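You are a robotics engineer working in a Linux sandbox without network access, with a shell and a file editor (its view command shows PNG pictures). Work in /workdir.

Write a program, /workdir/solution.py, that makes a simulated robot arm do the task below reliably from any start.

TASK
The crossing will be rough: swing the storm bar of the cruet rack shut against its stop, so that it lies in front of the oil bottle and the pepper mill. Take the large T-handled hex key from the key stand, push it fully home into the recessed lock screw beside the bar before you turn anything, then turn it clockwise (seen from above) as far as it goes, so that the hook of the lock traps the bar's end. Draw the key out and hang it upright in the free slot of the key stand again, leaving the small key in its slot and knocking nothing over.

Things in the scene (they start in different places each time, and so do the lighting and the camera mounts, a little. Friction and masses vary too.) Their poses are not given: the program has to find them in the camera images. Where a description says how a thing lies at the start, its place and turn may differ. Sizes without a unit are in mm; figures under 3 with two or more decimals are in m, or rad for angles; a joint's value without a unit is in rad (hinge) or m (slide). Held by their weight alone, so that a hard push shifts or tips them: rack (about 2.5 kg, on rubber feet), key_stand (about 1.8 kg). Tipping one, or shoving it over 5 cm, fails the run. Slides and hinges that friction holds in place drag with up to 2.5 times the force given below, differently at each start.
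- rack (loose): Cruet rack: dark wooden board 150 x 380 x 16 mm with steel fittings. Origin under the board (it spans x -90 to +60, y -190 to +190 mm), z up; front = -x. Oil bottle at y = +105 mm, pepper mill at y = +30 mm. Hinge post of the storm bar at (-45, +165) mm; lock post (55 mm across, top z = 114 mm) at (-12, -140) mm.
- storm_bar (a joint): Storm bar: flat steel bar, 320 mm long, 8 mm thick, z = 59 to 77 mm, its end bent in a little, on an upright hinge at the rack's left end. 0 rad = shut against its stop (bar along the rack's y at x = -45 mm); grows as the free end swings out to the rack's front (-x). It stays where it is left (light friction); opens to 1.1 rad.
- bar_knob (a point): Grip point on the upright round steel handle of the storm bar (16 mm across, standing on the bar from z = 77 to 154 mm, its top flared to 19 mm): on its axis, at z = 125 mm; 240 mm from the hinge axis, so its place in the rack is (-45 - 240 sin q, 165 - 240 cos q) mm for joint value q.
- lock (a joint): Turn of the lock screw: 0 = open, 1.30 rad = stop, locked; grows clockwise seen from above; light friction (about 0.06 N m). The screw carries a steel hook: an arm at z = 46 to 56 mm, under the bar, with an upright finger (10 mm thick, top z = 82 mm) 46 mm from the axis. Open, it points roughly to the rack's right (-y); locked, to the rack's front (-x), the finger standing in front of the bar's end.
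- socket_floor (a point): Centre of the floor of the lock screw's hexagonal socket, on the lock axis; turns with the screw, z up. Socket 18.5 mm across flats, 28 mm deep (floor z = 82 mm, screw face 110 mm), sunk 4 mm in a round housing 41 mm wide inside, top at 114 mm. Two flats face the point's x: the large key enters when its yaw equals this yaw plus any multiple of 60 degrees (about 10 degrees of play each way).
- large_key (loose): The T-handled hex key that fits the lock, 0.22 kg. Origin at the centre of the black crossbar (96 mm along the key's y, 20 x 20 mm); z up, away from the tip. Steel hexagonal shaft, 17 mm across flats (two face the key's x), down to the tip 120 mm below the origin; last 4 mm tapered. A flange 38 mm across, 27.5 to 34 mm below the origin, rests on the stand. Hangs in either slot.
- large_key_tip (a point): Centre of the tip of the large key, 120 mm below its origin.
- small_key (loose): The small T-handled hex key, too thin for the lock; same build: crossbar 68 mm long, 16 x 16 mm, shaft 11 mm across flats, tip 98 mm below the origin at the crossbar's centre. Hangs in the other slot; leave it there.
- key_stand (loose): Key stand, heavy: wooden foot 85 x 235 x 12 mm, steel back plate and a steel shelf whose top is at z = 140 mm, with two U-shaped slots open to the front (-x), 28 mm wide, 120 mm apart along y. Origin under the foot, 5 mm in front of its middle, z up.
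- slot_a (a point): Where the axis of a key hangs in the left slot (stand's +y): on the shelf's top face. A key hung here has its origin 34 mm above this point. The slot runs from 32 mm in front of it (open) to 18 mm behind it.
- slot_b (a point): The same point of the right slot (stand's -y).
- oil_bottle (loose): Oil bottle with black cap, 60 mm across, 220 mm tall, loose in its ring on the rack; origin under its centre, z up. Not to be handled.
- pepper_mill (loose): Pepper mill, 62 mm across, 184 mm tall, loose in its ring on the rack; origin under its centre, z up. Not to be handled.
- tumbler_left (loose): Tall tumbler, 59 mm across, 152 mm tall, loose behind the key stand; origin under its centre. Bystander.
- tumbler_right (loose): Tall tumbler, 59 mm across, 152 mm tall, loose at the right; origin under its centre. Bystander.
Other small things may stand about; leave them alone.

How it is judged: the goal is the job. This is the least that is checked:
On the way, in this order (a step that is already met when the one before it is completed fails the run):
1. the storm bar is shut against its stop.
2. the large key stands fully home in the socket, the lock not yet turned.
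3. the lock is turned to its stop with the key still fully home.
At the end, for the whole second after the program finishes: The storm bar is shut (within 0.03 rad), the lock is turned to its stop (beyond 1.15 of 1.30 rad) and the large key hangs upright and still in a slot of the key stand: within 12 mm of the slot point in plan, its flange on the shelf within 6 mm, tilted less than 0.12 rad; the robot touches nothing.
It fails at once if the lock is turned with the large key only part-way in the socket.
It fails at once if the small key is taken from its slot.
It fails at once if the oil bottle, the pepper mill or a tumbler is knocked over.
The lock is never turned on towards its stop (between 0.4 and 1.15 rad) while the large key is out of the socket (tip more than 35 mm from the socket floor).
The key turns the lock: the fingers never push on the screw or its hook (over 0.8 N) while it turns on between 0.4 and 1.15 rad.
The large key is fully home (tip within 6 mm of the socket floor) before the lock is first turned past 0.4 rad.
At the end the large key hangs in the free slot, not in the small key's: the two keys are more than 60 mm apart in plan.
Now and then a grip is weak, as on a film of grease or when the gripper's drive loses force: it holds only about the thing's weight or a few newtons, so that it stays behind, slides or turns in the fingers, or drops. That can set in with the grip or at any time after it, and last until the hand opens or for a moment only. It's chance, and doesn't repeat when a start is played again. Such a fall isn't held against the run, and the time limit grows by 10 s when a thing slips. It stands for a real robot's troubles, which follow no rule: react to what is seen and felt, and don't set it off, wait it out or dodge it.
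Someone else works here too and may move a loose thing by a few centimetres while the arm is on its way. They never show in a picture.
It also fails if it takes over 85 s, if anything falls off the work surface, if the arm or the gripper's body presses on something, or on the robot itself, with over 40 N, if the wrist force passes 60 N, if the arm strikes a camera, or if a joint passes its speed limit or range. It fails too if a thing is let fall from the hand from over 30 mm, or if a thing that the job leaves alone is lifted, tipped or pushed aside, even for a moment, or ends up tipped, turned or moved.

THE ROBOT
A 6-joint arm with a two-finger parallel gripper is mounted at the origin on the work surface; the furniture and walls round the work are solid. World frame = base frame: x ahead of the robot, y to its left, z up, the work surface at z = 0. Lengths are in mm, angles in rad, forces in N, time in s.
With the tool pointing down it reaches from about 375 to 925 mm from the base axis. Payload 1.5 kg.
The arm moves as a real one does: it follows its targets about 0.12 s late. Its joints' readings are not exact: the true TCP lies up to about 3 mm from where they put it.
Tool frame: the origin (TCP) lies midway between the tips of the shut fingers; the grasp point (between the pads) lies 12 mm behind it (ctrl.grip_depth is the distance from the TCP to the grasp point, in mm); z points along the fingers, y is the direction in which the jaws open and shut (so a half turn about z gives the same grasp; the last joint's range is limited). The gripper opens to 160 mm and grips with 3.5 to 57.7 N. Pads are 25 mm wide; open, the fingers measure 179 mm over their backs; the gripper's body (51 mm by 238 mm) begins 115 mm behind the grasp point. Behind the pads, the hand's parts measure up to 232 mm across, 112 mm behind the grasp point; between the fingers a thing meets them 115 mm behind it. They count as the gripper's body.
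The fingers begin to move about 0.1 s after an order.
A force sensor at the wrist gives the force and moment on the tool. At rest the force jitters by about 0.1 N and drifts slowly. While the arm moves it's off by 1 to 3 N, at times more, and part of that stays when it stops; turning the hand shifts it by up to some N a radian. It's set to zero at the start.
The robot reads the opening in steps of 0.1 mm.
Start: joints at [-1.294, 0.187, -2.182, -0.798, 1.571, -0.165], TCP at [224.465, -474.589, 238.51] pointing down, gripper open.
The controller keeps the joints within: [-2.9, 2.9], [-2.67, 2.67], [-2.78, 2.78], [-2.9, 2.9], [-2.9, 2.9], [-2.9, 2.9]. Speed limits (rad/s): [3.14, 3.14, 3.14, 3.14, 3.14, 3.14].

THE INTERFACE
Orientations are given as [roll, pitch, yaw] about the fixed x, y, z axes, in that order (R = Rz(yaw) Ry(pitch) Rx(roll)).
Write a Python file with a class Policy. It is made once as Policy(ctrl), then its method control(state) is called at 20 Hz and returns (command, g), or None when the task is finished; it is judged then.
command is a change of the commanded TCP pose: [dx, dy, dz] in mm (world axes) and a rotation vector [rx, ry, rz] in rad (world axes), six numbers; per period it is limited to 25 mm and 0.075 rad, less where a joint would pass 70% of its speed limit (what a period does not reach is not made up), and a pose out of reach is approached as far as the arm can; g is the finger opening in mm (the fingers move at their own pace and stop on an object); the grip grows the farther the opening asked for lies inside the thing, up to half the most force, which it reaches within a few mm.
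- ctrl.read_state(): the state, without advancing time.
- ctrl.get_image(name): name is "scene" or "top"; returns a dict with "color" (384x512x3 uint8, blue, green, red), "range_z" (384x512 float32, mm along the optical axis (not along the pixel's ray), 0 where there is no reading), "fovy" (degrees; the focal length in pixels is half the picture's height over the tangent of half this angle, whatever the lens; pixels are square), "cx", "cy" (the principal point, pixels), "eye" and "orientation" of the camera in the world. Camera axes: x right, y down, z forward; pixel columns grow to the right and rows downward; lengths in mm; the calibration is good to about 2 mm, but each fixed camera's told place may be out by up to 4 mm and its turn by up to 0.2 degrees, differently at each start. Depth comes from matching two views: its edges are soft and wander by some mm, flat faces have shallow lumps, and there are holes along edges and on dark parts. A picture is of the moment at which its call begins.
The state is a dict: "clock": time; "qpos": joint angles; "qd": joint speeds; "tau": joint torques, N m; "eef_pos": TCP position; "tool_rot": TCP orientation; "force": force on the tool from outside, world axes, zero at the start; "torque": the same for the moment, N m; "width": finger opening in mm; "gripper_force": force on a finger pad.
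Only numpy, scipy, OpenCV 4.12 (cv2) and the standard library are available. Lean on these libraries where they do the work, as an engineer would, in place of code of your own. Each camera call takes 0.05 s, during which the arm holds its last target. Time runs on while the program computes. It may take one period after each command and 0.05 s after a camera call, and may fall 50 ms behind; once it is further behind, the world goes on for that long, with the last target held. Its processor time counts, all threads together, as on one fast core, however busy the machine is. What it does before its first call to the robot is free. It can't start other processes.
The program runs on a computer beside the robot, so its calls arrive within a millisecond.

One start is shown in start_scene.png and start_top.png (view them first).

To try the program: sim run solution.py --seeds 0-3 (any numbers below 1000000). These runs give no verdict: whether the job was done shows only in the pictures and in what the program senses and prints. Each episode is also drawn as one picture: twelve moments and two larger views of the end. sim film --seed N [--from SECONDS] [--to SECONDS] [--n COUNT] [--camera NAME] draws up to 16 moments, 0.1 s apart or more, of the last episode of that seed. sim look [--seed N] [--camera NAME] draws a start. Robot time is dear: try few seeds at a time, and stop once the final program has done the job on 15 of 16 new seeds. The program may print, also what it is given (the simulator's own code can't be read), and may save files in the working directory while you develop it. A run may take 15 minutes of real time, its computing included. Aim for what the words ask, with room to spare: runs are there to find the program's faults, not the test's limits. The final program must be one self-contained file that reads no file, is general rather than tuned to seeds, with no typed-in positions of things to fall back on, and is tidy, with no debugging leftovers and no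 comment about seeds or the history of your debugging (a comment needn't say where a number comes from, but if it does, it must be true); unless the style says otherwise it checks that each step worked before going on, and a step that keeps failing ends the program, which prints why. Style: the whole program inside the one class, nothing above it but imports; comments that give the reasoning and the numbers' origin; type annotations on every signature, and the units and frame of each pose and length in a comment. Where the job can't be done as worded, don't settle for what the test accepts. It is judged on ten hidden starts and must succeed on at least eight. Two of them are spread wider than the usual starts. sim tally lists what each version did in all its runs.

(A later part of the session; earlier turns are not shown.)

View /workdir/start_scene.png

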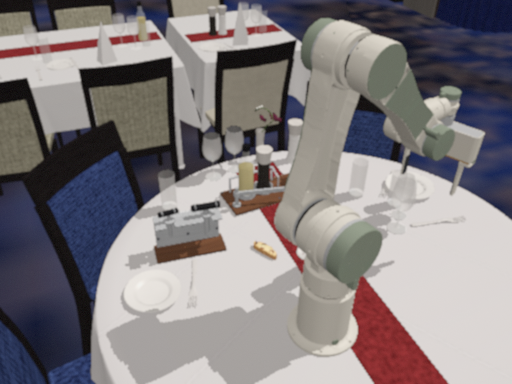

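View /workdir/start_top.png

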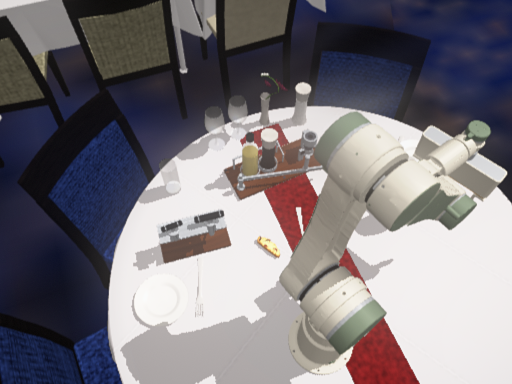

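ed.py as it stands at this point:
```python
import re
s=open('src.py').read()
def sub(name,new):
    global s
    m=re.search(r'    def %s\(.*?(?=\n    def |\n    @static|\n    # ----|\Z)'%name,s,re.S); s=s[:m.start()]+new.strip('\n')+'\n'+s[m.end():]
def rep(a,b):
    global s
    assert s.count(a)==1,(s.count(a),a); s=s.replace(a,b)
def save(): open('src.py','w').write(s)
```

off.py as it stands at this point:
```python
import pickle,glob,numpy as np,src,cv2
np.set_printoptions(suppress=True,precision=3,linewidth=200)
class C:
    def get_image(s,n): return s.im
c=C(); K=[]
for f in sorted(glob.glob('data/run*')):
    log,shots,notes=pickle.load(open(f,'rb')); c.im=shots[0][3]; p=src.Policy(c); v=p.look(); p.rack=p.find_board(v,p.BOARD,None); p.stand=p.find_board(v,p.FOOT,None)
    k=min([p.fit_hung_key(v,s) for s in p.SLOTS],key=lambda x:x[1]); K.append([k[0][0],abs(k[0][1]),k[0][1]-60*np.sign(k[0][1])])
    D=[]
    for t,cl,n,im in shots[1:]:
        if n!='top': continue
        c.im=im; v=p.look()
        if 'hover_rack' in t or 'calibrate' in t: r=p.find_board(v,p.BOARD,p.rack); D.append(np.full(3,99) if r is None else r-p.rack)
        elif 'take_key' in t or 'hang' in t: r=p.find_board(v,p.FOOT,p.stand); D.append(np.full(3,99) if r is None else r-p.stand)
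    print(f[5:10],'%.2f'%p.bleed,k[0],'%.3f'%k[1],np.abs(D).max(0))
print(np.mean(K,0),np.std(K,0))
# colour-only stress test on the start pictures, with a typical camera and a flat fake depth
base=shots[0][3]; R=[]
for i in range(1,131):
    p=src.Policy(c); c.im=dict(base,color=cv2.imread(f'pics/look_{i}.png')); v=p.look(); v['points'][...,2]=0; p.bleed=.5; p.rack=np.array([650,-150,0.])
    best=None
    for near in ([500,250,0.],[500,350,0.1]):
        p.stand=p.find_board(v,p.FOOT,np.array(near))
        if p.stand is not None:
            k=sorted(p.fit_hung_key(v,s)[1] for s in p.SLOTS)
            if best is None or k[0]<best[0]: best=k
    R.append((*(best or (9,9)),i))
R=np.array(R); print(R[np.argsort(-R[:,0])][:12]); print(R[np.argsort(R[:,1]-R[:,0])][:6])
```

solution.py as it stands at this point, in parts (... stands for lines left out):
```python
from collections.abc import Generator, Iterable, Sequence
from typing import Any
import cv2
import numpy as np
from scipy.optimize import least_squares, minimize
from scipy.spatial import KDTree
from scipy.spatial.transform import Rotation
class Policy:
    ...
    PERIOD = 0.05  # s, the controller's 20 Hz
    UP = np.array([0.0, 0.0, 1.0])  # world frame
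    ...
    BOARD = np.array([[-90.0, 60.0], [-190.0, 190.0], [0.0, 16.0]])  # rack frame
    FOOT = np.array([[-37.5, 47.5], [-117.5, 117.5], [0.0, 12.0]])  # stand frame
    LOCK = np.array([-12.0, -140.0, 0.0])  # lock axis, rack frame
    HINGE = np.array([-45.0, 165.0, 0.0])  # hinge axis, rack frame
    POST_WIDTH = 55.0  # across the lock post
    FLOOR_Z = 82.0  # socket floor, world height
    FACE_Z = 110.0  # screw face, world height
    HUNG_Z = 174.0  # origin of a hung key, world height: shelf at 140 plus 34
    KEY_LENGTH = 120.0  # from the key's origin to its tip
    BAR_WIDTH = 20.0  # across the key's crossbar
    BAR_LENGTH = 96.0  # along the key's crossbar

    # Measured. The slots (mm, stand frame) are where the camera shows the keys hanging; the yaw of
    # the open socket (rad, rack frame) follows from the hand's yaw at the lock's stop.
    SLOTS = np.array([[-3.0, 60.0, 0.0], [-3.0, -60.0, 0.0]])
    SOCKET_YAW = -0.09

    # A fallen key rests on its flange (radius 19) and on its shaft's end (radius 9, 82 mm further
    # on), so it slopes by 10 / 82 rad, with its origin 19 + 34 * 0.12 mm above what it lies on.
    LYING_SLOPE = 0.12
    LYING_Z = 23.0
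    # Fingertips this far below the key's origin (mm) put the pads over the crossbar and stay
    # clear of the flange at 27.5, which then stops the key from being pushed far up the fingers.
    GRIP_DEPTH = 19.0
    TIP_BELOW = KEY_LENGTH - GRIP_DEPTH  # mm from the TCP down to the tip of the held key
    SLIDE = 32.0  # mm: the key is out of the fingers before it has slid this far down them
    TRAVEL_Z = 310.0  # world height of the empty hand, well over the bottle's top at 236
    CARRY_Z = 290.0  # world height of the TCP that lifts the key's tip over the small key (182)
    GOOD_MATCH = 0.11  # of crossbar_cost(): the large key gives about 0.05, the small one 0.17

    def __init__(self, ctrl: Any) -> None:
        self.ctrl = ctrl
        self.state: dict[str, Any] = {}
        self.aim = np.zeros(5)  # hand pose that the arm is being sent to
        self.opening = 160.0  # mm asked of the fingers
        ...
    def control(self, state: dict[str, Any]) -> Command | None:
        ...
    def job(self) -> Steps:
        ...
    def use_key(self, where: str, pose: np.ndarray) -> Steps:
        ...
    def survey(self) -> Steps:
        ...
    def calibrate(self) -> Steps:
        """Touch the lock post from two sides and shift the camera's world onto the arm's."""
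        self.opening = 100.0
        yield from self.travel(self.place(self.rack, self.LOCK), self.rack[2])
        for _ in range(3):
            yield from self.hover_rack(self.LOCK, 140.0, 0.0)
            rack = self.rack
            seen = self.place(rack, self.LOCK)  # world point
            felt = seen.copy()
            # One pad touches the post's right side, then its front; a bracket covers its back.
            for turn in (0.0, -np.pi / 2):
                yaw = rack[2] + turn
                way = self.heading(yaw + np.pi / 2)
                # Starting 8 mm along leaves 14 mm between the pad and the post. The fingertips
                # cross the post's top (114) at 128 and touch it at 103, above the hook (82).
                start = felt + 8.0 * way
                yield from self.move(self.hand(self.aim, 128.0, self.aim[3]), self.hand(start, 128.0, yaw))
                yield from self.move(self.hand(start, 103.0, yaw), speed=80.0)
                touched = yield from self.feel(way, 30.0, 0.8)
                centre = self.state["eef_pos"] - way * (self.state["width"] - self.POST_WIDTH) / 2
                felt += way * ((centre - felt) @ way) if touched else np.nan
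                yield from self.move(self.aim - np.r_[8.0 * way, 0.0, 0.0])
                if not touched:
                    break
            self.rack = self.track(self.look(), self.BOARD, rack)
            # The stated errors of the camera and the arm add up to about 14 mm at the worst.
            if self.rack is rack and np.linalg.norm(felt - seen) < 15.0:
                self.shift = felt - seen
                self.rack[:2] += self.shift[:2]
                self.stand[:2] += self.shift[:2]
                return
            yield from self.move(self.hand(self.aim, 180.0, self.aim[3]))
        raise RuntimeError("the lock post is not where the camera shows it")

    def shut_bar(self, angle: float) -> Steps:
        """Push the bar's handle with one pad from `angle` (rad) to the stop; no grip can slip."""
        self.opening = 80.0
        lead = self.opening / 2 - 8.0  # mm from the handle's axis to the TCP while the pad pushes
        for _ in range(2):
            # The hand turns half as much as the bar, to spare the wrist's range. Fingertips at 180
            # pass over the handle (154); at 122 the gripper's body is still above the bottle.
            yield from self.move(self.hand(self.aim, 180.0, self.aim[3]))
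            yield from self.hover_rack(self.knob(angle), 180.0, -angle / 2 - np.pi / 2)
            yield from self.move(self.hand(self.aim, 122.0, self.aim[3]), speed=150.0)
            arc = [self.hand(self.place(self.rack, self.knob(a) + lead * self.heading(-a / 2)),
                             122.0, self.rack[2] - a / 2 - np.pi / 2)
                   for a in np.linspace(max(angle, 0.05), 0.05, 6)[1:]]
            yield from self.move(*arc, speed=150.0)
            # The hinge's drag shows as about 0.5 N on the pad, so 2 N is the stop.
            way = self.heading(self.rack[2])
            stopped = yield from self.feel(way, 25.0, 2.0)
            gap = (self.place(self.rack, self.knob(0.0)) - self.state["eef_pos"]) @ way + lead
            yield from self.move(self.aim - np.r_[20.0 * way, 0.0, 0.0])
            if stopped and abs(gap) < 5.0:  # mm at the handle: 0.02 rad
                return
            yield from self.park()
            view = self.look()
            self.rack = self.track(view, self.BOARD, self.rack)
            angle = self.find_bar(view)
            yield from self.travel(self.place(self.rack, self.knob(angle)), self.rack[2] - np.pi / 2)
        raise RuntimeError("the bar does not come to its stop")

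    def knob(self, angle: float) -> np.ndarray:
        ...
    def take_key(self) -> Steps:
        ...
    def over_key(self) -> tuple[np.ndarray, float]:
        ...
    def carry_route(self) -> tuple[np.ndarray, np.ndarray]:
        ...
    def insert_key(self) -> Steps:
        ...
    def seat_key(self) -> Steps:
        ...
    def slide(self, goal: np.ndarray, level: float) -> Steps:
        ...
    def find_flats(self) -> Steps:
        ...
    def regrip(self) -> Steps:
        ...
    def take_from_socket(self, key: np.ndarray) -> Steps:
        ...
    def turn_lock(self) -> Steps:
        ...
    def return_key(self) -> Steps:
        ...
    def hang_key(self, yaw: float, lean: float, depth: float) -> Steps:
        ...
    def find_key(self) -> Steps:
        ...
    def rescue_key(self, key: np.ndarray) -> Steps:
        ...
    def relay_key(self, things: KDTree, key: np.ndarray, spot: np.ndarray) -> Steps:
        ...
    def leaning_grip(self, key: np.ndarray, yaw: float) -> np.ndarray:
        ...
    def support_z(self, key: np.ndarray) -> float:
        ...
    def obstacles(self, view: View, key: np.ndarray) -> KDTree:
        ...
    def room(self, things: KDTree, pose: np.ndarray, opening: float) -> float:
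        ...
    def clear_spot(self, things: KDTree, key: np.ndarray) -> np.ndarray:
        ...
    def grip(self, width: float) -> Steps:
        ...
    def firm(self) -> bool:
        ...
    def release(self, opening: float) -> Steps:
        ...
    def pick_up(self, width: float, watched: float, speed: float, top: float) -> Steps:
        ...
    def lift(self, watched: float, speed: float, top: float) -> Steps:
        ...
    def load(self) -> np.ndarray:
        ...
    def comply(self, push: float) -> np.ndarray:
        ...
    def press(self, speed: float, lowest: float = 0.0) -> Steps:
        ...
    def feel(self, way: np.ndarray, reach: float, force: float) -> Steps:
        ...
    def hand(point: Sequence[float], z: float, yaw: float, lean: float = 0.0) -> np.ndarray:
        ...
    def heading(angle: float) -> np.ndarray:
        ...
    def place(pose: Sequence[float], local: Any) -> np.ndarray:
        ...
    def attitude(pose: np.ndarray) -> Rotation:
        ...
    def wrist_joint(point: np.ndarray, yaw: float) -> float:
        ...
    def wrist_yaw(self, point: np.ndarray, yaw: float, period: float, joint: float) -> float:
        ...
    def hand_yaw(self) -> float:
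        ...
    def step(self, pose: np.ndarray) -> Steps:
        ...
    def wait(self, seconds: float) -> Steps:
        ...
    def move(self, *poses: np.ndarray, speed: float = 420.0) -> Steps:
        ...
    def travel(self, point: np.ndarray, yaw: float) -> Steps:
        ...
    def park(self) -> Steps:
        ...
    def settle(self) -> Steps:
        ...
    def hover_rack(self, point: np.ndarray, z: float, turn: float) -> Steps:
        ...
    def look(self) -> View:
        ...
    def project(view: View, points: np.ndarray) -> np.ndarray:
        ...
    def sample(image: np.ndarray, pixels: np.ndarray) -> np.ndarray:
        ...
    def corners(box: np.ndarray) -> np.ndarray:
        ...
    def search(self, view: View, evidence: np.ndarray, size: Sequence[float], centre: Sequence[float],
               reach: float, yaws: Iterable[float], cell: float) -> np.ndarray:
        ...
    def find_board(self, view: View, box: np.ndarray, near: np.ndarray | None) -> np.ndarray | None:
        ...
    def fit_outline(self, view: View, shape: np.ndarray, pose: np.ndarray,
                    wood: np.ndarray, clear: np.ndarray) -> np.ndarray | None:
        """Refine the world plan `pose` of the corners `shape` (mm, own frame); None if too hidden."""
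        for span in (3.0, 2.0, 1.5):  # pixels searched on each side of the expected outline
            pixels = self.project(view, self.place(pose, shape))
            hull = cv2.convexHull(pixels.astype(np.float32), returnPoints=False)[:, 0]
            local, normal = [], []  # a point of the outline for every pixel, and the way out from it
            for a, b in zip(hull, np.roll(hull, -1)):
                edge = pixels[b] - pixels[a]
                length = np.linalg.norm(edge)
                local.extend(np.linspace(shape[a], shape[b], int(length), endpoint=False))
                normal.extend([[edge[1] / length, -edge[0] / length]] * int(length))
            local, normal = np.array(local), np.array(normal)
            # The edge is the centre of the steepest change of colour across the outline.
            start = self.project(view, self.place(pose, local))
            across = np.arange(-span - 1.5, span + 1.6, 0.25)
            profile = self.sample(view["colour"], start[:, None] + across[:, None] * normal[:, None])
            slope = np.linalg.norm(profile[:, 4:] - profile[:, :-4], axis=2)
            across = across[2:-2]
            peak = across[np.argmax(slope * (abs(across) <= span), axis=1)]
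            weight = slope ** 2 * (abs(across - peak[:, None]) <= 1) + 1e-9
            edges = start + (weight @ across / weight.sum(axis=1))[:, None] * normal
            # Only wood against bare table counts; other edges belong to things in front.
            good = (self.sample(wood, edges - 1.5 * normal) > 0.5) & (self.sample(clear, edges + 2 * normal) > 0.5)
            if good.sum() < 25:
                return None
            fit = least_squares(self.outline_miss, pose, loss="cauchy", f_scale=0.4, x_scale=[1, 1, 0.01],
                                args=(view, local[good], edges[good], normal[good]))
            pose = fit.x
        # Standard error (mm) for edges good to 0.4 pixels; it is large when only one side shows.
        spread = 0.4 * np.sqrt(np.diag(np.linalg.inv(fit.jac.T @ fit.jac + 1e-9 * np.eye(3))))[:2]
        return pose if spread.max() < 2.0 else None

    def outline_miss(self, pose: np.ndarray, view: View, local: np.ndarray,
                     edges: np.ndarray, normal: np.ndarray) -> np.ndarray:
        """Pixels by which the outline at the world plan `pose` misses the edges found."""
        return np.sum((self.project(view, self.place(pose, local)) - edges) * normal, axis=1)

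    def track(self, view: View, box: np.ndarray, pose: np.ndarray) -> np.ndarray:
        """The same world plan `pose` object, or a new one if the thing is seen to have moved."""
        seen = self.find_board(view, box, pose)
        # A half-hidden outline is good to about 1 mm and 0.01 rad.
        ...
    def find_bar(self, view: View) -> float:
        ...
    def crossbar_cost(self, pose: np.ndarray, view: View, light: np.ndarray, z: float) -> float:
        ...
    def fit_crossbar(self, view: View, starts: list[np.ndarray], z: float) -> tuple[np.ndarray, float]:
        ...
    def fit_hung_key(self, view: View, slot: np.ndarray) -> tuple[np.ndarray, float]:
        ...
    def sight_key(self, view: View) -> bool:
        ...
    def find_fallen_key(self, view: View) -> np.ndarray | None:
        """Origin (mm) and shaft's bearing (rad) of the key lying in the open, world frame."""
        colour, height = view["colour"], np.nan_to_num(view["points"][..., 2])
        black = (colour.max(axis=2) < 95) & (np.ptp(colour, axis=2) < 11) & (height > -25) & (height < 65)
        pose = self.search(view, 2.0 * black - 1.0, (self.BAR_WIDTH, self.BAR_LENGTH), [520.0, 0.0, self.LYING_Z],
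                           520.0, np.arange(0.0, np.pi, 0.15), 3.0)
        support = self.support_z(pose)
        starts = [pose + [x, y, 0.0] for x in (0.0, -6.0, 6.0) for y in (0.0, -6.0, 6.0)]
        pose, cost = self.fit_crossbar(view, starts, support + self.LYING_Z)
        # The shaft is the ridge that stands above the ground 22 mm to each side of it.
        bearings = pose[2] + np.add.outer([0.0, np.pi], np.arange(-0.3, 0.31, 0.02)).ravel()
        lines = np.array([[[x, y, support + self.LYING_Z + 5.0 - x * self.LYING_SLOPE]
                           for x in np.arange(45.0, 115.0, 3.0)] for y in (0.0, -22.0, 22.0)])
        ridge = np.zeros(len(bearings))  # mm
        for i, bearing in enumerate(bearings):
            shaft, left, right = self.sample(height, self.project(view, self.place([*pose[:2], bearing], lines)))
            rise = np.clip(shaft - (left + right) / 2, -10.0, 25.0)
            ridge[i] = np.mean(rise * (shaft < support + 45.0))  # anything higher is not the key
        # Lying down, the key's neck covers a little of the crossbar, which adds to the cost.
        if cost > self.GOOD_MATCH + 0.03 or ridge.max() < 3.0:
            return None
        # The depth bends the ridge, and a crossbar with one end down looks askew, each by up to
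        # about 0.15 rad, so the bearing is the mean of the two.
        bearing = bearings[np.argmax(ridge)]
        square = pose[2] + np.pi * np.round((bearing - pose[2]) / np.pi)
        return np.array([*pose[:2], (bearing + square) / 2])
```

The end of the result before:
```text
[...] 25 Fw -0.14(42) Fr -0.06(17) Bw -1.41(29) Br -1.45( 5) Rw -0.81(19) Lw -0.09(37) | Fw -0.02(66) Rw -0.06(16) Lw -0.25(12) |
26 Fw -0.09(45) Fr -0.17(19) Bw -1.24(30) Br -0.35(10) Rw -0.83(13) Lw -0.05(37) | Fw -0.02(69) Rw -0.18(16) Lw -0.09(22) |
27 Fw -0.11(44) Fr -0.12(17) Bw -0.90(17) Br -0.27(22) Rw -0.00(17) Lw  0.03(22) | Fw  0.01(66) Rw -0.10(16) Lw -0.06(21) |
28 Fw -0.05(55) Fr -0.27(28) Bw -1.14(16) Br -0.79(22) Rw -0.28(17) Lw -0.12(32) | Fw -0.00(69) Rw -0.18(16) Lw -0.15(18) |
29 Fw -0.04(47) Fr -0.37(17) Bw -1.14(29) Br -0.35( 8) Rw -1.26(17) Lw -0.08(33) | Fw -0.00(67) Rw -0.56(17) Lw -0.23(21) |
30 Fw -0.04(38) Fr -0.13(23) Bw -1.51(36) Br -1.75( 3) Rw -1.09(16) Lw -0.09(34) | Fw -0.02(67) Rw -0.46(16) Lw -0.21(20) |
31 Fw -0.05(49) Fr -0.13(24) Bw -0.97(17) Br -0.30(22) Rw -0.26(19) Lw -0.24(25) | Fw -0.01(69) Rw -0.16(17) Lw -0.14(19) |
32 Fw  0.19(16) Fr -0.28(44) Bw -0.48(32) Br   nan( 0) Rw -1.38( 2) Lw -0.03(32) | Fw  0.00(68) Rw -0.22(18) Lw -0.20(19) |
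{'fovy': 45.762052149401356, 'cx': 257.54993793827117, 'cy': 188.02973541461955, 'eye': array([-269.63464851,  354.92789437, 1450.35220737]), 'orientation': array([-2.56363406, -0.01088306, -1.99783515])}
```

```bash
cd /workdir && python - <<'E'
from ed import *
rep("""        self.bleed: float | None = None  # pixels by which the bright cloth eats into dark wood
""","")
rep("""            # The first fit sees the rack from all sides, so it can also measure the bleed.
            fit = least_squares(self.outline_miss, pose if self.bleed is not None else np.r_[pose, 0.5], loss="cauchy",
                                f_scale=0.4, x_scale="jac", args=(view, local[good], edges[good], normal[good]))
""","""            fit = least_squares(self.outline_miss, pose, loss="cauchy", f_scale=0.4, x_scale=[1, 1, 0.01],
                                args=(view, local[good], edges[good], normal[good]))
""")
rep("""            pose = fit.x[:3]
        if self.bleed is None:
            self.bleed = float(np.clip(fit.x[3], 0.0, 1.0))
""","""            pose = fit.x
""")
rep("np.eye(len(fit.x))","np.eye(3)")
rep('''        """Pixels by which the outline at the world plan `pose` misses the edges found.

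        A fourth number in `pose` stands in for the bleed.
        """
        bleed = pose[3] if len(pose) > 3 else self.bleed
        return np.sum((self.project(view, self.place(pose, local)) - edges) * normal, axis=1) - bleed
''','''        """Pixels by which the outline at the world plan `pose` misses the edges found."""
        # Measured against the lower edges, the upper ones show 0.05 pixels too far in per mm of height.
        return np.sum((self.project(view, self.place(pose, local)) - edges) * normal, axis=1) - self.K * local[:, 2]
''')
rep("    def note(","    K = 0.05\n    def note(")
save()
E
cat > off3.py <<'E'
import pickle,glob,numpy as np,src,cv2,sys
np.set_printoptions(suppress=True,precision=2,linewidth=200)
class C:
    def get_image(s,n): return s.im
c=C(); runs=[(f,pickle.load(open(f,'rb'))) for f in sorted(glob.glob('data/run*'))]
for K in map(float,sys.argv[1:]):
  src.Policy.K=K; KK=[]; R=[]; S=[]
  for f,(log,shots,notes) in runs:
    c.im=shots[0][3]; p=src.Policy(c); v=p.look(); p.rack=p.find_board(v,p.BOARD,None); p.stand=p.find_board(v,p.FOOT,None)
    k=min([p.fit_hung_key(v,s) for s in p.SLOTS],key=lambda x:x[1]); KK.append([k[0][0],k[0][1]-60*np.sign(k[0][1])])
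    for t,cl,n,im in shots[1:]:
        if n!='top': continue
        c.im=im; v=p.look()
        if 'hover_rack' in t or 'calibrate' in t:
            r=p.find_board(v,p.BOARD,p.rack); R.append((f[5:10],t[-25:],np.full(3,np.nan) if r is None else (r-p.rack)*[1,1,100]))
        elif 'take_key' in t or 'hang' in t:
            r=p.find_board(v,p.FOOT,p.stand); S.append((f[5:10],t[-25:],np.full(3,np.nan) if r is None else (r-p.stand)*[1,1,100]))
  print('K',K,'key',np.mean(KK,0),np.std(KK,0))
  for nm,X in (('rack',R),('stand',S)):
    D=np.array([x[2] for x in X]); print(nm,len(D),'none',np.isnan(D[:,0]).sum(),'rms',np.sqrt(np.nanmean(D**2,0)),'max',np.nanmax(abs(D),0))
    for x in X:
        if np.hypot(*x[2][:2])>2.5 or abs(x[2][2])>2: print('   ',*x)
E
python off3.py 0 0.03 0.05 0.07
```

```text
K 0.0 key [-3.3   0.12] [0.91 0.81]
rack 148 none 0 rms [1.13 0.4  0.9 ] max [3.56 0.87 2.62]
    run21 calibrate/move [2.9  0.12 2.35]
    run21 nsert_key/hover_rack/move [2.54 0.2  1.87]
    run27 shut_bar/hover_rack/move [ 3.1  -0.69  2.14]
    run27 nsert_key/hover_rack/move [ 2.51 -0.42  1.83]
    run32 calibrate/hover_rack/move [3.01 0.79 2.6 ]
    run32 calibrate/hover_rack/move [2.97 0.8  2.59]
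    run32 calibrate/move [3.56 0.87 2.62]
    run32 shut_bar/hover_rack/move [2.62 0.67 2.29]
    run32 nsert_key/hover_rack/move [2.59 0.61 2.27]
    run6_ lock_post/hover_rack/move [2.46 0.55 1.53]
    run8_ lock_post/hover_rack/move [2.49 0.55 1.52]
stand 189 none 0 rms [0.21 0.46 0.21] max [1.14 3.79 1.06]
    run25 use_key/take_key/move [-1.03  3.79  0.08]
K 0.03 key [-3.29  0.26] [0.91 0.74]
rack 148 none 0 rms [1.08 0.35 0.83] max [3.22 0.69 2.38]
    run21 calibrate/hover_rack/move [2.51 0.27 1.9 ]
    run21 calibrate/move [2.98 0.2  2.38]
    run21 shut_bar/hover_rack/move [2.55 0.22 1.69]
    run21 nsert_key/hover_rack/move [2.62 0.27 1.89]
    run27 shut_bar/hover_rack/move [ 3.22 -0.09  1.74]
    run27 nsert_key/hover_rack/move [2.64 0.16 1.5 ]
    run32 calibrate/move [2.64 0.69 1.88]
stand 189 none 0 rms [0.2  0.47 0.21] max [1.27 5.18 0.96]
    run25 use_key/take_key/move [-1.27  5.18  0.11]
K 0.05 key [-3.3   0.27] [0.91 0.91]
rack 148 none 0 rms [1.04 0.31 0.75] max [2.87 0.76 1.9 ]
    run21 calibrate/move [2.49 0.4  1.9 ]
    run27 shut_bar/hover_rack/move [2.87 0.16 1.57]
stand 189 none 0 rms [0.19 0.55 0.21] max [1.36 5.68 1.04]
    run25 use_key/take_key/move [-1.36  5.68  0.08]
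K 0.07 key [-3.29  0.25] [0.91 1.5 ]
rack 148 none 0 rms [0.91 0.36 0.63] max [2.1  0.91 1.28]
stand 189 none 0 rms [0.22 1.16 0.22] max [1.44 5.98 1.02]
    run21 use_key/take_key/settle [-0.2   3.04 -0.18]
    run21 use_key/take_key/move [-0.33  3.35 -0.08]
    run21 rescue_key/hang_key/move [-0.28  2.98 -0.2 ]
    run25 use_key/take_key/move [-1.44  5.98  0.01]
    run28 _key/take_key/travel/move [-0.54 -3.49 -0.05]
    run30 use_key/take_key/settle [ 0.09 -2.67  0.01]
    run31 _key/take_key/travel/move [ 0.55  3.48 -0.15]
    run31 use_key/take_key/settle [ 0.59  3.96 -0.38]
    run31 use_key/take_key/move [ 0.78  4.   -0.05]
    run31 /return_key/hang_key/move [ 0.54  3.43 -0.22]
    run31 /return_key/hang_key/move [ 0.55  3.41 -0.25]
    run32 _key/take_key/travel/move [ 0.35  3.49 -0.37]
    run32 use_key/take_key/settle [-0.42  3.95 -1.02]
    run32 use_key/take_key/move [-0.07  3.9  -0.76]
    run32 /return_key/hang_key/move [ 0.41  3.74 -0.34]
```

```bash
cd /workdir && python - <<'E'
from ed import *
rep("- self.K * local[:, 2]","- self.K * local[:, 2] * (local[:, 2] > 13)")
rep("            if good.sum() < 25:","            if self.B: good &= local[:, 0] < shape[:, 0].max() - 1e-6\n            if good.sum() < 25:")
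rep("    K = 0.05\n","    K = 0.05\n    B = True\n")
save()
E
python off3.py 0 0.05; sed -i 's/    B = True/    B = False/' src.py; python off3.py 0.07 0.09
```

```text
K 0.0 key [-3.33  0.08] [0.91 0.8 ]
rack 148 none 0 rms [0.71 0.35 0.55] max [2.41 0.71 1.48]
stand 189 none 0 rms [0.21 0.48 0.21] max [1.15 4.13 1.05]
    run25 use_key/take_key/move [-1.06  4.13  0.08]
K 0.05 key [-3.33  0.08] [0.91 0.8 ]
rack 148 none 0 rms [0.74 0.3  0.52] max [2.63 0.63 1.31]
    run27 shut_bar/hover_rack/move [2.63 0.14 1.25]
stand 189 none 0 rms [0.21 0.48 0.21] max [1.15 4.13 1.05]
    run25 use_key/take_key/move [-1.06  4.13  0.08]
K 0.07 key [-3.3   0.12] [0.91 0.81]
rack 148 none 0 rms [0.92 0.34 0.64] max [2.05 0.75 1.38]
stand 189 none 0 rms [0.21 0.46 0.21] max [1.14 3.79 1.06]
    run25 use_key/take_key/move [-1.03  3.79  0.08]
K 0.09 key [-3.3   0.12] [0.91 0.81]
rack 148 none 0 rms [0.81 0.38 0.58] max [2.64 0.7  2.22]
    run23 calibrate/move [-2.36  0.17 -2.02]
    run23 shut_bar/hover_rack/move [-2.64  0.16 -2.22]
stand 189 none 0 rms [0.21 0.46 0.21] max [1.14 3.79 1.06]
    run25 use_key/take_key/move [-1.03  3.79  0.08]
```

```bash
cd /workdir && python - <<'E'
from ed import *
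rep("""        # Measured against the lower edges, the upper ones show 0.05 pixels too far in per mm of height.
""","")
rep(" - self.K * local[:, 2] * (local[:, 2] > 13)","")
rep("    K = 0.05\n    B = False\n","")
rep("            if self.B: good &= local[:, 0] < shape[:, 0].max() - 1e-6\n","            good &= local[:, 0] < shape[:, 0].max() - 0.01  # the back edge shows about a pixel too far in\n")
rep("[[-1.0, 60.0, 0.0], [-1.0, -60.0, 0.0]]","[[-3.0, 60.0, 0.0], [-3.0, -60.0, 0.0]]")
rep("""        # A half-hidden outline may be out by 2 mm and 0.02 rad.
        if seen is None or (np.linalg.norm(seen[:2] - pose[:2]) < 4.0 and abs(seen[2] - pose[2]) < 0.035):""",
"""        # A half-hidden outline may be out by 4 mm and 0.02 rad; a shove is a few centimetres.
        if seen is None or (np.linalg.norm(seen[:2] - pose[:2]) < 7.0 and abs(seen[2] - pose[2]) < 0.04):""")
rep("GOOD_MATCH = 0.11  # of crossbar_cost(): the large key gives about 0.05, the small one 0.17","GOOD_MATCH = 0.125  # of crossbar_cost(): the large key gives 0.05, or 0.11 in glare; the small one 0.14 or more")
rep("cost > self.GOOD_MATCH + 0.03","cost > self.GOOD_MATCH + 0.015")
save()
E
sed -i "s/'%.2f'%p.bleed,//; s/ p.bleed=.5;//" off.py; python off.py | tail -25; sim run dev.py --seeds 115,125,129,21 2>&1 | tail -80
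```

```text
run32 [-4.738 59.855  0.193] 0.036 [1.152 0.546 0.01 ]
run5_ [-3.772 60.4   -0.05 ] 0.030 [0.65  0.381 0.007]
run6_ [ -3.198 -60.29   -0.117] 0.037 [2.117 0.439 0.013]
run7_ [-3.772 60.4   -0.05 ] 0.030 [0.582 0.394 0.006]
run8_ [ -3.198 -60.29   -0.117] 0.037 [2.055 0.402 0.013]
run9_ [-3.411 61.171 -0.092] 0.048 [0.681 0.447 0.005]
[-3.324 60.218  0.076] [0.911 0.768 0.795]
[[  0.103   0.169 129.   ]
 [  0.099   0.162  99.   ]
 [  0.091   0.151  17.   ]
 [  0.073   0.194  68.   ]
 [  0.072   0.202  31.   ]
 [  0.07    0.155  59.   ]
 [  0.066   0.16   78.   ]
 [  0.063   0.154  21.   ]
 [  0.062   0.154   7.   ]
 [  0.061   0.14   18.   ]
 [  0.06    0.138  69.   ]
 [  0.059   0.168  90.   ]]
[[  0.091   0.151  17.   ]
 [  0.099   0.162  99.   ]
 [  0.103   0.169 129.   ]
 [  0.06    0.138  69.   ]
 [  0.061   0.14   18.   ]
 [  0.051   0.134  49.   ]]
seed 115: ran (43.98 s, 0.28 s of it while the program computed)
  peaks (forces smoothed over 0.04 s; joint_speed as a share of its limit): {'wrist_N': 15.83, 'joint_speed': 0.6}
  printed:
    1.6 survey [ 545.898 -176.084    0.127] [489.265 204.316   0.094] [0.224 0.048]
    11.1 shift [-0.33   6.358  0.   ]
    14.8 bar 0.264 True -0.812
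    19.6 grip 20.001 7.182
    At 19.6 s the grip does not hold; gripping again.
    20.9 grip 19.775 28.845
    27.2 pressed 103.968
    29.1 twisted in 80.503
    29.1 home [-0.976  0.183]
    31.8 turned 1.526 0.141 -0.076
    39.4 entered -8 0 32.000
    41.2 hung -1.361
    Done at 42.5 s: bar shut, lock turned, key hung.
    data/run36_3966.pkl
seed 125: ran (41.81 s, 0.26 s of it while the program computed)
  peaks (forces smoothed over 0.04 s; joint_speed as a share of its limit): {'wrist_N': 16.68, 'joint_speed': 0.56}
  printed:
    1.6 survey [704.121 -47.584  -0.124] [570.375 233.777  -0.266] [0.05  0.166]
    11.3 shift [-1.227  1.546  0.   ]
    14.8 bar 0.282 True -0.636
    19.7 grip 19.888 28.718
    27.0 pressed 80.689
    27.0 home [ 1.062 -0.978]
    29.6 turned 1.490 0.141 -0.069
    37.2 entered -8 0 32.000
    39.0 hung -1.258
    Done at 40.3 s: bar shut, lock turned, key hung.
    data/run33_3967.pkl
seed 129: ran (43.02 s, 0.27 s of it while the program computed)
  peaks (forces smoothed over 0.04 s; joint_speed as a share of its limit): {'wrist_N': 14.72, 'joint_speed': 0.53}
  printed:
    1.6 survey [612.767 -80.465   0.158] [444.448 403.399   0.148] [0.185 0.04 ]
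    11.1 shift [-1.309  0.469  0.   ]
    15.2 bar 0.486 True -0.516
    20.3 grip 19.888 28.770
    27.9 pressed 81.069
    27.9 home [-0.627 -0.358]
    30.5 turned 1.502 0.176 -0.082
    38.3 entered -8 0 32.000
    40.2 hung -0.866
    Done at 41.5 s: bar shut, lock turned, key hung.
    data/run34_3969.pkl
seed 21: ran (40.65 s, 0.25 s of it while the program computed)
  peaks (forces smoothed over 0.04 s; joint_speed as a share of its limit): {'wrist_N': 14.87, 'joint_speed': 0.57}
  printed:
    1.6 survey [701.191 -61.752  -0.16 ] [550.457 253.854   0.117] [0.152 0.062]
    10.6 shift [-8.667 -3.655  0.   ]
    14.5 bar 0.405 True -1.476
    19.1 grip 19.888 28.705
    26.2 pressed 80.831
    26.2 home [ 2.095 -1.106]
    28.8 turned 1.490 0.105 -0.070
    36.0 entered -8 0 32.000
    37.9 hung -0.992
    Done at 39.1 s: bar shut, lock turned, key hung.
    data/run35_3968.pkl
seed 21 drawn, picture: /workdir/pics/film_41_21.png
seed 115 drawn, picture: /workdir/pics/film_41_115.png
seed 125 drawn, picture: /workdir/pics/film_41_125.png
seed 129 drawn, picture: /workdir/pics/film_41_129.png
4 run
```

```bash
cd /workdir && cat drop.py; cat > t5.py <<'E'
import sys
sys.path.insert(0,'/workdir')
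import numpy as np, dev
class Policy(dev.Policy):
    """belief shoved, as if the thing had been moved"""
    def shove(s,name,key):
        d=s.__dict__.setdefault('dn',set())
        if key in d: return
        d.add(key); r=np.random.default_rng(); a=r.uniform(0,6.28); v=np.r_[35*np.cos(a),35*np.sin(a),r.uniform(-.12,.12)]
        print('shove',name,key,getattr(s,name),v); setattr(s,name,getattr(s,name)+v)
    def calibrate(s): s.shove('rack','cal'); yield from super().calibrate()
    def shut_bar(s,a): s.shove('rack','bar'); yield from super().shut_bar(a)
    def take_key(s): s.shove('stand','take'); yield from super().take_key()
    def insert_key(s): s.shove('rack','ins'); yield from super().insert_key()
    def hang_key(s,*a): s.shove('stand','hang'); yield from super().hang_key(*a)
E
sim run t5.py --seeds 40,41 2>&1 | tail -80
```

```text
import sys
sys.path.insert(0,'/workdir')
import dev
class Policy(dev.Policy):
    TAG='use_key/insert_key/move'; AFTER=18; n=0
    def control(s,st):
        out=super().control(st)
        if out is not None and (s.tag==s.TAG or s.n>=s.AFTER):
            s.n+=1
            if s.AFTER<=s.n<s.AFTER+5: return out[0],30.0
        return out
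seed 40: ran (44.34 s, 0.24 s of it while the program computed)
  peaks (forces smoothed over 0.04 s; joint_speed as a share of its limit): {'wrist_N': 15.21, 'joint_speed': 0.58}
  printed:
    1.6 survey [ 661.826 -100.952   -0.177] [531.57  201.836  -0.108] [0.06  0.151]
    shove rack cal [ 661.826 -100.952   -0.177] [24.    25.475 -0.054]
    At 5.3 s the rack is seen to have moved.
    5.3 MOVED [685.827 -75.477  -0.231] [ 662.241 -101.934   -0.171]
    12.0 shift [4.674 6.78  0.   ]
    shove rack bar [666.916 -95.154  -0.171] [13.3   32.374 -0.095]
    At 13.3 s the rack is seen to have moved.
    13.3 MOVED [680.216 -62.78   -0.266] [665.875 -94.876  -0.177]
    16.4 bar 0.394 True -2.377
    shove stand take [536.244 208.616  -0.108] [-34.565  -5.499   0.009]
    At 18.5 s the stand is seen to have moved.
    18.5 MOVED [501.679 203.117  -0.099] [536.203 208.616  -0.105]
    21.4 grip 19.888 28.718
    shove rack ins [665.875 -94.876  -0.177] [-11.31  -33.122  -0.069]
    At 25.0 s the rack is seen to have moved.
    25.0 MOVED [ 654.565 -127.998   -0.246] [667.015 -95.127  -0.17 ]
    29.0 pressed 80.826
    29.0 home [ 0.726 -0.546]
    31.7 turned 1.515 0.145 -0.095
    shove stand hang [536.203 208.616  -0.105] [-8.397 33.978  0.068]
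    At 35.9 s the stand is seen to have moved.
    35.9 MOVED [527.806 242.594  -0.037] [536.202 208.083  -0.103]
    39.7 entered -8 0 32.000
    41.5 hung -1.064
    Done at 42.8 s: bar shut, lock turned, key hung.
    data/run38_4052.pkl
seed 41: ran (43.99 s, 0.24 s of it while the program computed)
  peaks (forces smoothed over 0.04 s; joint_speed as a share of its limit): {'wrist_N': 13.6, 'joint_speed': 0.55}
  printed:
    1.6 survey [656.031 -67.589   0.131] [510.223 350.708   0.282] [0.167 0.038]
    shove rack cal [656.031 -67.589   0.131] [ 30.13  -17.81   -0.105]
    At 5.4 s the rack is seen to have moved.
    5.4 MOVED [686.161 -85.398   0.026] [656.738 -67.691   0.137]
    11.6 shift [0.83  0.468 0.   ]
    shove rack bar [657.568 -67.223   0.137] [  4.878 -34.658  -0.088]
    At 12.8 s the rack is seen to have moved.
    12.8 MOVED [ 662.446 -101.881    0.049] [656.193 -67.562   0.127]
    15.9 bar 0.383 True -2.807
    shove stand take [511.053 351.176   0.282] [-19.9    28.792  -0.083]
    At 18.1 s the stand is seen to have moved.
    18.1 MOVED [491.153 379.968   0.199] [511.369 351.24    0.286]
    21.0 grip 19.888 28.696
    shove rack ins [656.193 -67.562   0.127] [ 27.289 -21.916   0.105]
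    At 24.7 s the rack is seen to have moved.
    24.7 MOVED [683.482 -89.478   0.232] [657.692 -67.201   0.138]
    28.8 pressed 80.945
    28.8 home [-0.48  -1.029]
    31.4 turned 1.489 0.096 -0.070
    shove stand hang [511.369 351.24    0.286] [-12.759  32.591   0.065]
    At 35.6 s the stand is seen to have moved.
    35.6 MOVED [498.609 383.831   0.351] [511.263 351.233   0.285]
    39.4 entered -8 0 32.000
    41.2 hung -0.975
    Done at 42.5 s: bar shut, lock turned, key hung.
    data/run37_4055.pkl
seed 40 drawn, picture: /workdir/pics/film_43_40.png
seed 41 drawn, picture: /workdir/pics/film_43_41.png
2 run
```

```bash
cd /workdir && cat > t6.py <<'E'
import sys
sys.path.insert(0,'/workdir')
import numpy as np, src
np.set_printoptions(suppress=True,precision=2,linewidth=200)
class Policy(src.Policy):
    def job(s):
        s.aim = np.r_[s.state["eef_pos"], s.state["tool_rot"][2], 0.0]
        for r,z,b in ((540,330,-.6),(780,310,-.45),(820,310,-.45),(860,310,-.45),(890,310,-.45),(450,310,-.45),(380,180,-.45),(360,180,-.45),(340,180,-.45),(340,122,-.45),(320,122,-.45),(300,122,-.45)):
            if r==450:
                s.aim[:3]=s.state['eef_pos']
            yield from s.move(s.hand(r*s.heading(b),z,-1.6)); yield from s.wait(.3)
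            print(r,z,s.state['eef_pos']-s.aim[:3],s.state['qpos'],s.state['force'])
E
sim run t6.py --seeds 40 2>&1 | tail -20; python - <<'E'
import pickle,glob,numpy as np,src
np.set_printoptions(suppress=True,precision=2,linewidth=200)
class C:
    def get_image(s,n): return s.im
c=C(); seen=set()
for f in sorted(glob.glob('data/run*')):
    log,shots,notes=pickle.load(open(f,'rb')); c.im=shots[0][3]; p=src.Policy(c); v=p.look(); p.rack=p.find_board(v,p.BOARD,None); a=p.find_bar(v)
    k=tuple(np.round(p.rack[:2]/3))
    if k in seen: continue
    seen.add(k); print(p.rack,'%.2f'%a,'%.0f'%np.hypot(*p.place(p.rack,p.knob(a))[:2]),'%.0f'%np.hypot(*p.place(p.rack,p.LOCK)[:2]))
E
```

```text
seed 40: ran (10.55 s)
  peaks (forces smoothed over 0.04 s; joint_speed as a share of its limit): {'wrist_N': 3.29, 'joint_speed': 0.62}
  printed:
    540 330 [-0.26 -0.75  0.64] [-0.76  0.07 -1.97 -0.47  1.57  0.84] [ 0.23 -0.1   0.13]
    780 310 [-0.15 -1.81 -0.7 ] [-0.56  0.63 -1.22 -0.28  1.57  1.04] [-0.21  0.    0.24]
    820 310 [ 0.   -1.48  0.49] [-0.56  0.74 -1.03 -0.2   1.57  1.04] [0.49 0.32 0.71]
    860 310 [-0.06 -1.11  0.54] [-0.55  0.86 -0.8  -0.09  1.57  1.05] [0.59 0.01 0.78]
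    890 310 [ 0.1  -1.11  1.27] [-0.55  0.97 -0.58  0.03  1.57  1.05] [-0.02 -0.03  0.59]
    450 310 [ 1.12 -0.7   2.01] [-0.64 -0.12 -2.23 -0.54  1.57  0.96] [-0.15  0.03 -0.12]
    380 180 [ 1.47 -1.41  0.9 ] [-0.68  0.06 -2.65 -1.14  1.57  0.92] [-0.05 -0.31  0.16]
    360 180 [ 0.49 -0.56  0.64] [-0.69  0.01 -2.7  -1.15  1.57  0.91] [-0.13  0.49  0.17]
    340 180 [ 0.41 -0.57  0.44] [-0.71 -0.03 -2.75 -1.15  1.57  0.89] [ 0.07  0.17 -0.15]
    340 122 [15.25 -8.44  9.86] [-0.69  0.29 -2.78 -1.48  1.57  0.91] [ 0.1  -0.37  0.29]
    320 122 [ 25.89 -12.59  16.81] [-0.7   0.22 -2.78 -1.4   1.57  0.9 ] [ 0.19  0.01 -0.02]
    300 122 [ 34.99 -17.12  22.61] [-0.7   0.16 -2.78 -1.32  1.56  0.9 ] [-0.06  0.02 -0.03]
seed 40 drawn, picture: /workdir/pics/film_44_40.png
1 run
[630.16 -76.68  -0.17] 0.55 463 632
[705.15 -66.36  -0.05] 0.45 563 717
[ 605.08 -138.24   -0.17] 0.43 482 632
[694.67 -84.66  -0.09] 0.53 537 706
[ 644.73 -148.06   -0.11] 0.43 528 680
[589.73 -74.95   0.11] 0.33 499 632
[628.11 -26.5    0.12] 0.56 469 654
[618.16 -96.68  -0.14] 0.36 500 631
[614.21 -84.66  -0.19] 0.44 472 617
[ 634.97 -131.15    0.15] 0.29 573 699
[ 635.33 -108.29   -0.18] 0.50 485 646
[645.72   8.54  -0.05] 0.39 509 640
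[ 621.46 -110.77   -0.13] 0.58 459 641
[ 607.22 -139.91    0.01] 0.47 492 659
[ 556.04 -116.19    0.06] 0.39 460 609
[701.16 -61.72  -0.16] 0.41 562 696
[655.11 -55.21  -0.16] 0.27 547 650
[ 571.57 -114.86    0.  ] 0.48 447 615
[ 620.77 -157.6    -0.05] 0.48 504 671
[668.23 -41.09  -0.06] 0.45 523 672
[ 606.1  -165.96    0.08] 0.32 545 679
[704.18 -47.63  -0.12] 0.28 594 700
[612.82 -80.44   0.16] 0.49 488 661
[ 545.99 -176.08    0.13] 0.26 515 636
[656.03 -67.57   0.13] 0.38 549 694
[ 661.8  -101.08   -0.18] 0.40 533 669
[ 670.73 -137.64   -0.2 ] 0.40 549 688
[611.03 -77.25   0.18] 0.50 487 661
[626.4  -89.05   0.03] 0.44 502 660
```

```bash
cd /workdir && cat drop2.py; sim run drop.py --seeds 42 2>&1 | tail -40;  sim run drop2.py --seeds 43 2>&1 | tail -40
```

```text
import sys
sys.path.insert(0,'/workdir')
import drop
class Policy(drop.Policy):
    TAG='use_key/return_key/move'; AFTER=20
seed 42: ran (80.73 s, 0.48 s of it while the program computed)
  peaks (forces smoothed over 0.04 s; joint_speed as a share of its limit): {'wrist_N': 14.07, 'joint_speed': 0.58}
  printed:
    1.6 survey [ 570.993 -204.142    0.075] [504.406 349.892  -0.162] [0.192 0.045]
    11.0 shift [-2.048  5.238  0.   ]
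    14.6 bar 0.309 True -0.286
    19.9 grip 19.888 28.741
    At 22.6 s the key left the fingers; looking for it.
    25.6 socketfit [ 567.432 -339.409    0.   ] 0.461
    25.6 fallen [ 374.901 -107.956    1.137] 0.067 15.074 15.074 0.790
    25.6 room 33.517
    25.6 rescue [ 374.901 -107.956    1.187] [377.635 159.662   1.971] [11.473 15.     3.   ]
    32.1 grip 20.566 28.025
    42.3 grip 96.841 28.851
    49.8 entered -8 0 32.000
    51.6 hung 0.559
    57.8 grip 19.775 28.814
    65.5 pressed 80.830
    65.5 home [ 0.004 -0.281]
    68.1 turned 1.513 0.173 -0.094
    76.1 entered -8 0 32.000
    77.9 hung -1.211
    Done at 79.2 s: bar shut, lock turned, key hung.
    data/run39_4144.pkl
seed 42 drawn, picture: /workdir/pics/film_45_42.png
1 run
seed 43: ran (43.41 s, 0.56 s of it while the program computed)
  peaks (forces smoothed over 0.04 s; joint_speed as a share of its limit): {'wrist_N': 13.9, 'joint_speed': 0.68}
  printed:
    1.6 survey [632.794 -72.574   0.138] [458.672 238.469  -0.295] [0.042 0.133]
    10.8 shift [-4.615 -3.313  0.   ]
    14.4 bar 0.285 True -0.644
    19.4 grip 19.888 28.677
    27.1 pressed 80.880
    27.1 home [ 1.799 -1.127]
    29.6 turned 1.478 0.097 -0.058
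    At 33.0 s the key left the fingers; looking for it.
    36.9 socketfit [ 722.927 -225.224    0.866] 0.196
    36.9 fallen [347.535 139.782   2.462] 0.055 18.960 2.337 18.960
    36.9 room 11.871
    36.9 rescue [347.535 139.782   5.584] [308.24  270.348  -0.851] [-8.388 15.    -8.413]
    Stopped at 42.0 s: the arm cannot reach where it has to go.
    data/run40_4164.pkl
seed 43 drawn, picture: /workdir/pics/film_46_43.png
1 run
```

```bash
cd /workdir && cat show.py; python show.py 36 24.5 29.3 2
```

```text
import pickle,sys,glob,numpy as np
np.set_printoptions(suppress=True,precision=2,linewidth=200,floatmode='fixed')
log,shots,notes=pickle.load(open(glob.glob(f'data/run{sys.argv[1]}_*')[0],'rb'))
if len(sys.argv)<3: print('\n'.join(notes)); sys.exit()
k=int(sys.argv[4]) if len(sys.argv)>4 else 1
for t,s,a,o in [l for l in log if float(sys.argv[2])<=l[1]['clock']<=float(sys.argv[3])][::k]:
    print(t[-14:],'%.2f'%s['clock'],s['eef_pos'].round(1),a[:3]-s['eef_pos'],'y%.3f %.3f'%(a[3],s['tool_rot'][2]),'F',s['force'],'T',s['torque'],'w %.1f g %.1f'%(s['width'],s['gripper_force']))
ey/settle/wait 24.62 [ 546.10 -306.70  236.10] [ 5.26 -3.44  6.87] y-0.487 -0.486 F [-0.18  1.03 -5.38] T [ 0.11  0.07 -0.03] w 19.8 g 28.8
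ey/settle/wait 24.73 [ 551.50 -310.80  243.70] [-0.13  0.70 -0.70] y-0.487 -0.486 F [ 1.38 -0.28  0.12] T [-0.07 -0.14  0.02] w 19.8 g 28.8
ert_key/settle 24.82 [ 551.30 -310.70  243.80] [ 0.09  0.57 -0.75] y-0.487 -0.486 F [-0.16 -0.04 -2.04] T [ 0.03  0.04 -0.01] w 19.8 g 28.8
ert_key/settle 24.93 [ 551.40 -310.80  244.00] [-0.04  0.67 -1.00] y-0.487 -0.486 F [-0.23 -0.19 -1.11] T [-0.00  0.00  0.00] w 19.8 g 28.8
ert_key/settle 25.02 [ 551.00 -310.30  243.30] [ 0.35  0.15 -0.33] y-0.487 -0.486 F [-0.08 -0.21 -1.63] T [0.02 0.02 0.01] w 19.8 g 28.8
ert_key/settle 25.12 [ 550.70 -309.70  242.20] [ 0.69 -0.41  0.78] y-0.487 -0.486 F [ 0.08  0.37 -2.10] T [ 0.03 -0.00 -0.01] w 19.8 g 28.8
ert_key/settle 25.23 [ 550.40 -309.30  241.30] [ 0.96 -0.82  1.68] y-0.487 -0.486 F [ 0.09 -0.18 -1.77] T [0.02 0.01 0.00] w 19.8 g 28.8
seat_key/press 25.32 [ 550.60 -309.30  241.30] [ 0.75 -0.80 -0.81] y-0.487 -0.487 F [ 0.20 -0.14 -1.86] T [0.01 0.00 0.00] w 19.8 g 28.8
seat_key/press 25.43 [ 551.20 -309.70  241.20] [ 0.17 -0.47 -3.17] y-0.487 -0.486 F [ 0.11 -0.08 -1.20] T [ 0.01  0.01 -0.02] w 19.8 g 28.8
seat_key/press 25.52 [ 551.60 -310.10  239.10] [-0.23 -0.04 -3.61] y-0.487 -0.487 F [ 0.24 -0.25 -1.33] T [-0.02  0.01  0.01] w 19.8 g 28.8
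seat_key/press 25.62 [ 551.20 -309.70  235.80] [ 0.18 -0.47 -2.80] y-0.487 -0.486 F [-0.17  0.19 -1.66] T [ 0.02  0.01 -0.01] w 19.8 g 28.8
seat_key/press 25.73 [ 551.10 -309.60  233.10] [ 0.29 -0.53 -2.60] y-0.487 -0.487 F [ 0.05 -0.06 -1.70] T [0.01 0.01 0.01] w 19.8 g 28.8
seat_key/press 25.82 [ 551.20 -309.70  230.80] [ 0.17 -0.41 -2.81] y-0.487 -0.487 F [ 0.33 -0.44 -1.84] T [ 0.00  0.01 -0.00] w 19.8 g 28.8
seat_key/press 25.93 [ 551.20 -309.70  228.30] [ 0.17 -0.45 -2.84] y-0.487 -0.486 F [ 0.33 -0.29 -1.51] T [ 0.01  0.00 -0.00] w 19.8 g 28.8
seat_key/press 26.02 [ 551.20 -309.70  225.80] [ 0.20 -0.44 -2.83] y-0.487 -0.487 F [ 0.13 -0.41 -1.53] T [-0.01 -0.01  0.01] w 19.8 g 28.8
seat_key/press 26.12 [ 551.20 -309.70  223.30] [ 0.19 -0.45 -2.84] y-0.487 -0.487 F [-0.01 -0.36 -1.68] T [ 0.02 -0.01 -0.01] w 19.8 g 28.8
seat_key/press 26.23 [ 551.20 -309.70  220.80] [ 0.19 -0.45 -2.85] y-0.487 -0.487 F [ 0.38  0.13 -1.47] T [ 0.00 -0.01 -0.01] w 19.8 g 28.8
seat_key/press 26.32 [ 551.10 -309.70  218.30] [ 0.22 -0.40 -2.85] y-0.487 -0.487 F [ 0.06 -0.19 -1.65] T [ 0.02 -0.02  0.00] w 19.8 g 28.8
seat_key/press 26.43 [ 551.10 -309.80  215.80] [ 0.28 -0.27 -2.85] y-0.487 -0.487 F [-0.06 -0.27 -1.60] T [-0.00 -0.01 -0.01] w 19.8 g 28.8
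seat_key/press 26.52 [ 551.00 -309.90  213.30] [ 0.30 -0.24 -2.85] y-0.487 -0.487 F [ 0.17 -0.05 -1.95] T [0.02 0.01 0.01] w 19.8 g 28.8
seat_key/press 26.62 [ 551.00 -309.90  210.80] [ 0.31 -0.23 -2.85] y-0.487 -0.487 F [ 0.22 -0.06 -1.80] T [-0.00  0.01 -0.00] w 19.8 g 28.8
seat_key/press 26.73 [ 551.00 -309.90  208.30] [ 0.31 -0.23 -2.85] y-0.487 -0.487 F [ 0.15 -0.31 -1.74] T [ 0.01  0.01 -0.00] w 19.8 g 28.8
seat_key/press 26.82 [ 550.90 -309.60  205.70] [ 0.31 -0.41 -2.72] y-0.487 -0.487 F [-1.51  0.95  0.24] T [ 0.43  0.51 -0.01] w 19.8 g 28.8
seat_key/press 26.93 [ 552.10 -310.40  205.10] [-1.52  0.92 -1.89] y-0.487 -0.487 F [-3.21  2.74  8.31] T [ 0.86  1.04 -0.01] w 19.8 g 28.8
seat_key/press 27.02 [ 552.60 -310.80  204.90] [-2.70  1.86 -1.22] y-0.487 -0.487 F [-3.28  2.78 10.26] T [0.92 1.01 0.01] w 19.8 g 28.8
seat_key/press 27.12 [ 552.20 -310.50  204.80] [-2.84  2.02 -0.67] y-0.487 -0.487 F [-2.26  1.94  9.46] T [0.66 0.70 0.00] w 19.8 g 28.8
key/find_flats 27.23 [ 551.50 -310.00  205.00] [-2.25  1.59 -0.64] y-0.457 -0.487 F [-0.15  0.51  5.70] T [0.16 0.07 0.01] w 19.8 g 28.8
key/find_flats 27.32 [ 551.00 -309.70  205.00] [-1.73  1.32 -0.77] y-0.397 -0.476 F [ 0.77 -0.48  3.67] T [-0.11 -0.19 -0.00] w 19.8 g 28.8
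key/find_flats 27.43 [ 549.30 -308.60  202.80] [ 0.15  0.08 -0.02] y-0.397 -0.431 F [ 2.20 -1.56 -3.39] T [-0.50 -0.63  0.00] w 19.8 g 28.8
key/find_flats 27.52 [ 549.60 -308.70  203.20] [-0.02  0.11 -1.93] y-0.397 -0.405 F [ 1.38 -0.87 -0.69] T [-0.29 -0.27  0.00] w 19.8 g 28.8
key/find_flats 27.62 [ 549.40 -308.80  201.40] [ 0.31 -0.06 -1.69] y-0.397 -0.399 F [ 1.31 -1.55 -1.04] T [-0.35 -0.40 -0.01] w 19.8 g 28.8
key/find_flats 27.73 [ 549.50 -308.80  199.70] [ 0.46 -0.25 -1.42] y-0.397 -0.398 F [ 1.07 -1.47 -1.34] T [-0.38 -0.40  0.01] w 19.8 g 28.8
key/find_flats 27.82 [ 549.60 -308.90  198.00] [ 0.56 -0.43 -1.26] y-0.397 -0.397 F [ 1.41 -1.08 -1.60] T [-0.40 -0.36 -0.01] w 19.8 g 28.8
seat_key/press 27.93 [ 549.60 -308.90  196.40] [ 0.56 -0.44 -0.63] y-0.457 -0.398 F [ 1.11 -1.25 -1.51] T [-0.34 -0.31  0.03] w 19.8 g 28.8
seat_key/press 28.02 [ 549.70 -309.00  195.30] [ 0.57 -0.47 -1.52] y-0.457 -0.437 F [ 0.79 -1.02 -1.43] T [-0.30 -0.31  0.00] w 19.8 g 28.8
seat_key/press 28.12 [ 549.90 -309.00  193.70] [ 0.44 -0.47 -1.97] y-0.457 -0.453 F [ 0.52 -0.53 -1.37] T [-0.24 -0.24  0.00] w 19.8 g 28.8
seat_key/press 28.23 [ 549.90 -309.00  191.60] [ 0.45 -0.49 -1.84] y-0.457 -0.456 F [ 0.87 -0.62 -1.47] T [-0.25 -0.25  0.00] w 19.8 g 28.8
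seat_key/press 28.32 [ 549.90 -309.10  189.50] [ 0.50 -0.53 -1.80] y-0.457 -0.457 F [ 0.66 -0.89 -1.68] T [-0.23 -0.22 -0.01] w 19.8 g 28.8
seat_key/press 28.43 [ 549.90 -309.10  187.60] [ 0.50 -0.55 -1.83] y-0.457 -0.457 F [ 0.83 -0.46 -1.81] T [-0.19 -0.16  0.01] w 19.8 g 28.8
seat_key/press 28.52 [ 550.00 -309.10  185.60] [ 0.45 -0.53 -1.82] y-0.457 -0.457 F [ 0.67 -0.50 -1.65] T [-0.16 -0.13  0.01] w 19.8 g 28.8
seat_key/press 28.62 [ 550.00 -309.10  183.60] [ 0.44 -0.52 -1.82] y-0.457 -0.457 F [ 0.80 -0.60 -1.47] T [-0.12 -0.10 -0.00] w 19.8 g 28.8
seat_key/press 28.73 [ 550.10 -309.20  181.60] [ 0.34 -0.43 -1.08] y-0.457 -0.457 F [-0.60  0.97  1.49] T [0.06 0.12 0.00] w 19.8 g 28.8
seat_key/press 28.82 [ 551.20 -310.00  181.50] [-0.96  0.54 -0.91] y-0.457 -0.457 F [-1.86  2.09  7.65] T [0.62 0.76 0.01] w 19.8 g 28.8
seat_key/press 28.93 [ 551.40 -310.00  181.40] [-1.73  1.20 -0.45] y-0.457 -0.457 F [-2.83  2.80  9.35] T [ 0.80  0.99 -0.00] w 19.8 g 28.8
seat_key/press 29.02 [ 551.20 -309.90  181.40] [-2.00  1.50  0.03] y-0.457 -0.457 F [-2.00  1.94  9.44] T [0.66 0.78 0.01] w 19.8 g 28.8
_key/turn_lock 29.12 [ 550.60 -309.50  181.50] [-1.48  1.28  0.33] y-0.497 -0.457 F [-0.30  0.55  5.98] T [ 0.16  0.20 -0.01] w 19.8 g 28.8
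_key/turn_lock 29.23 [ 550.10 -309.20  181.60] [-0.97  1.06  0.56] y-0.577 -0.473 F [ 0.72 -0.14  3.52] T [-0.11 -0.18  0.01] w 19.8 g 28.8
```

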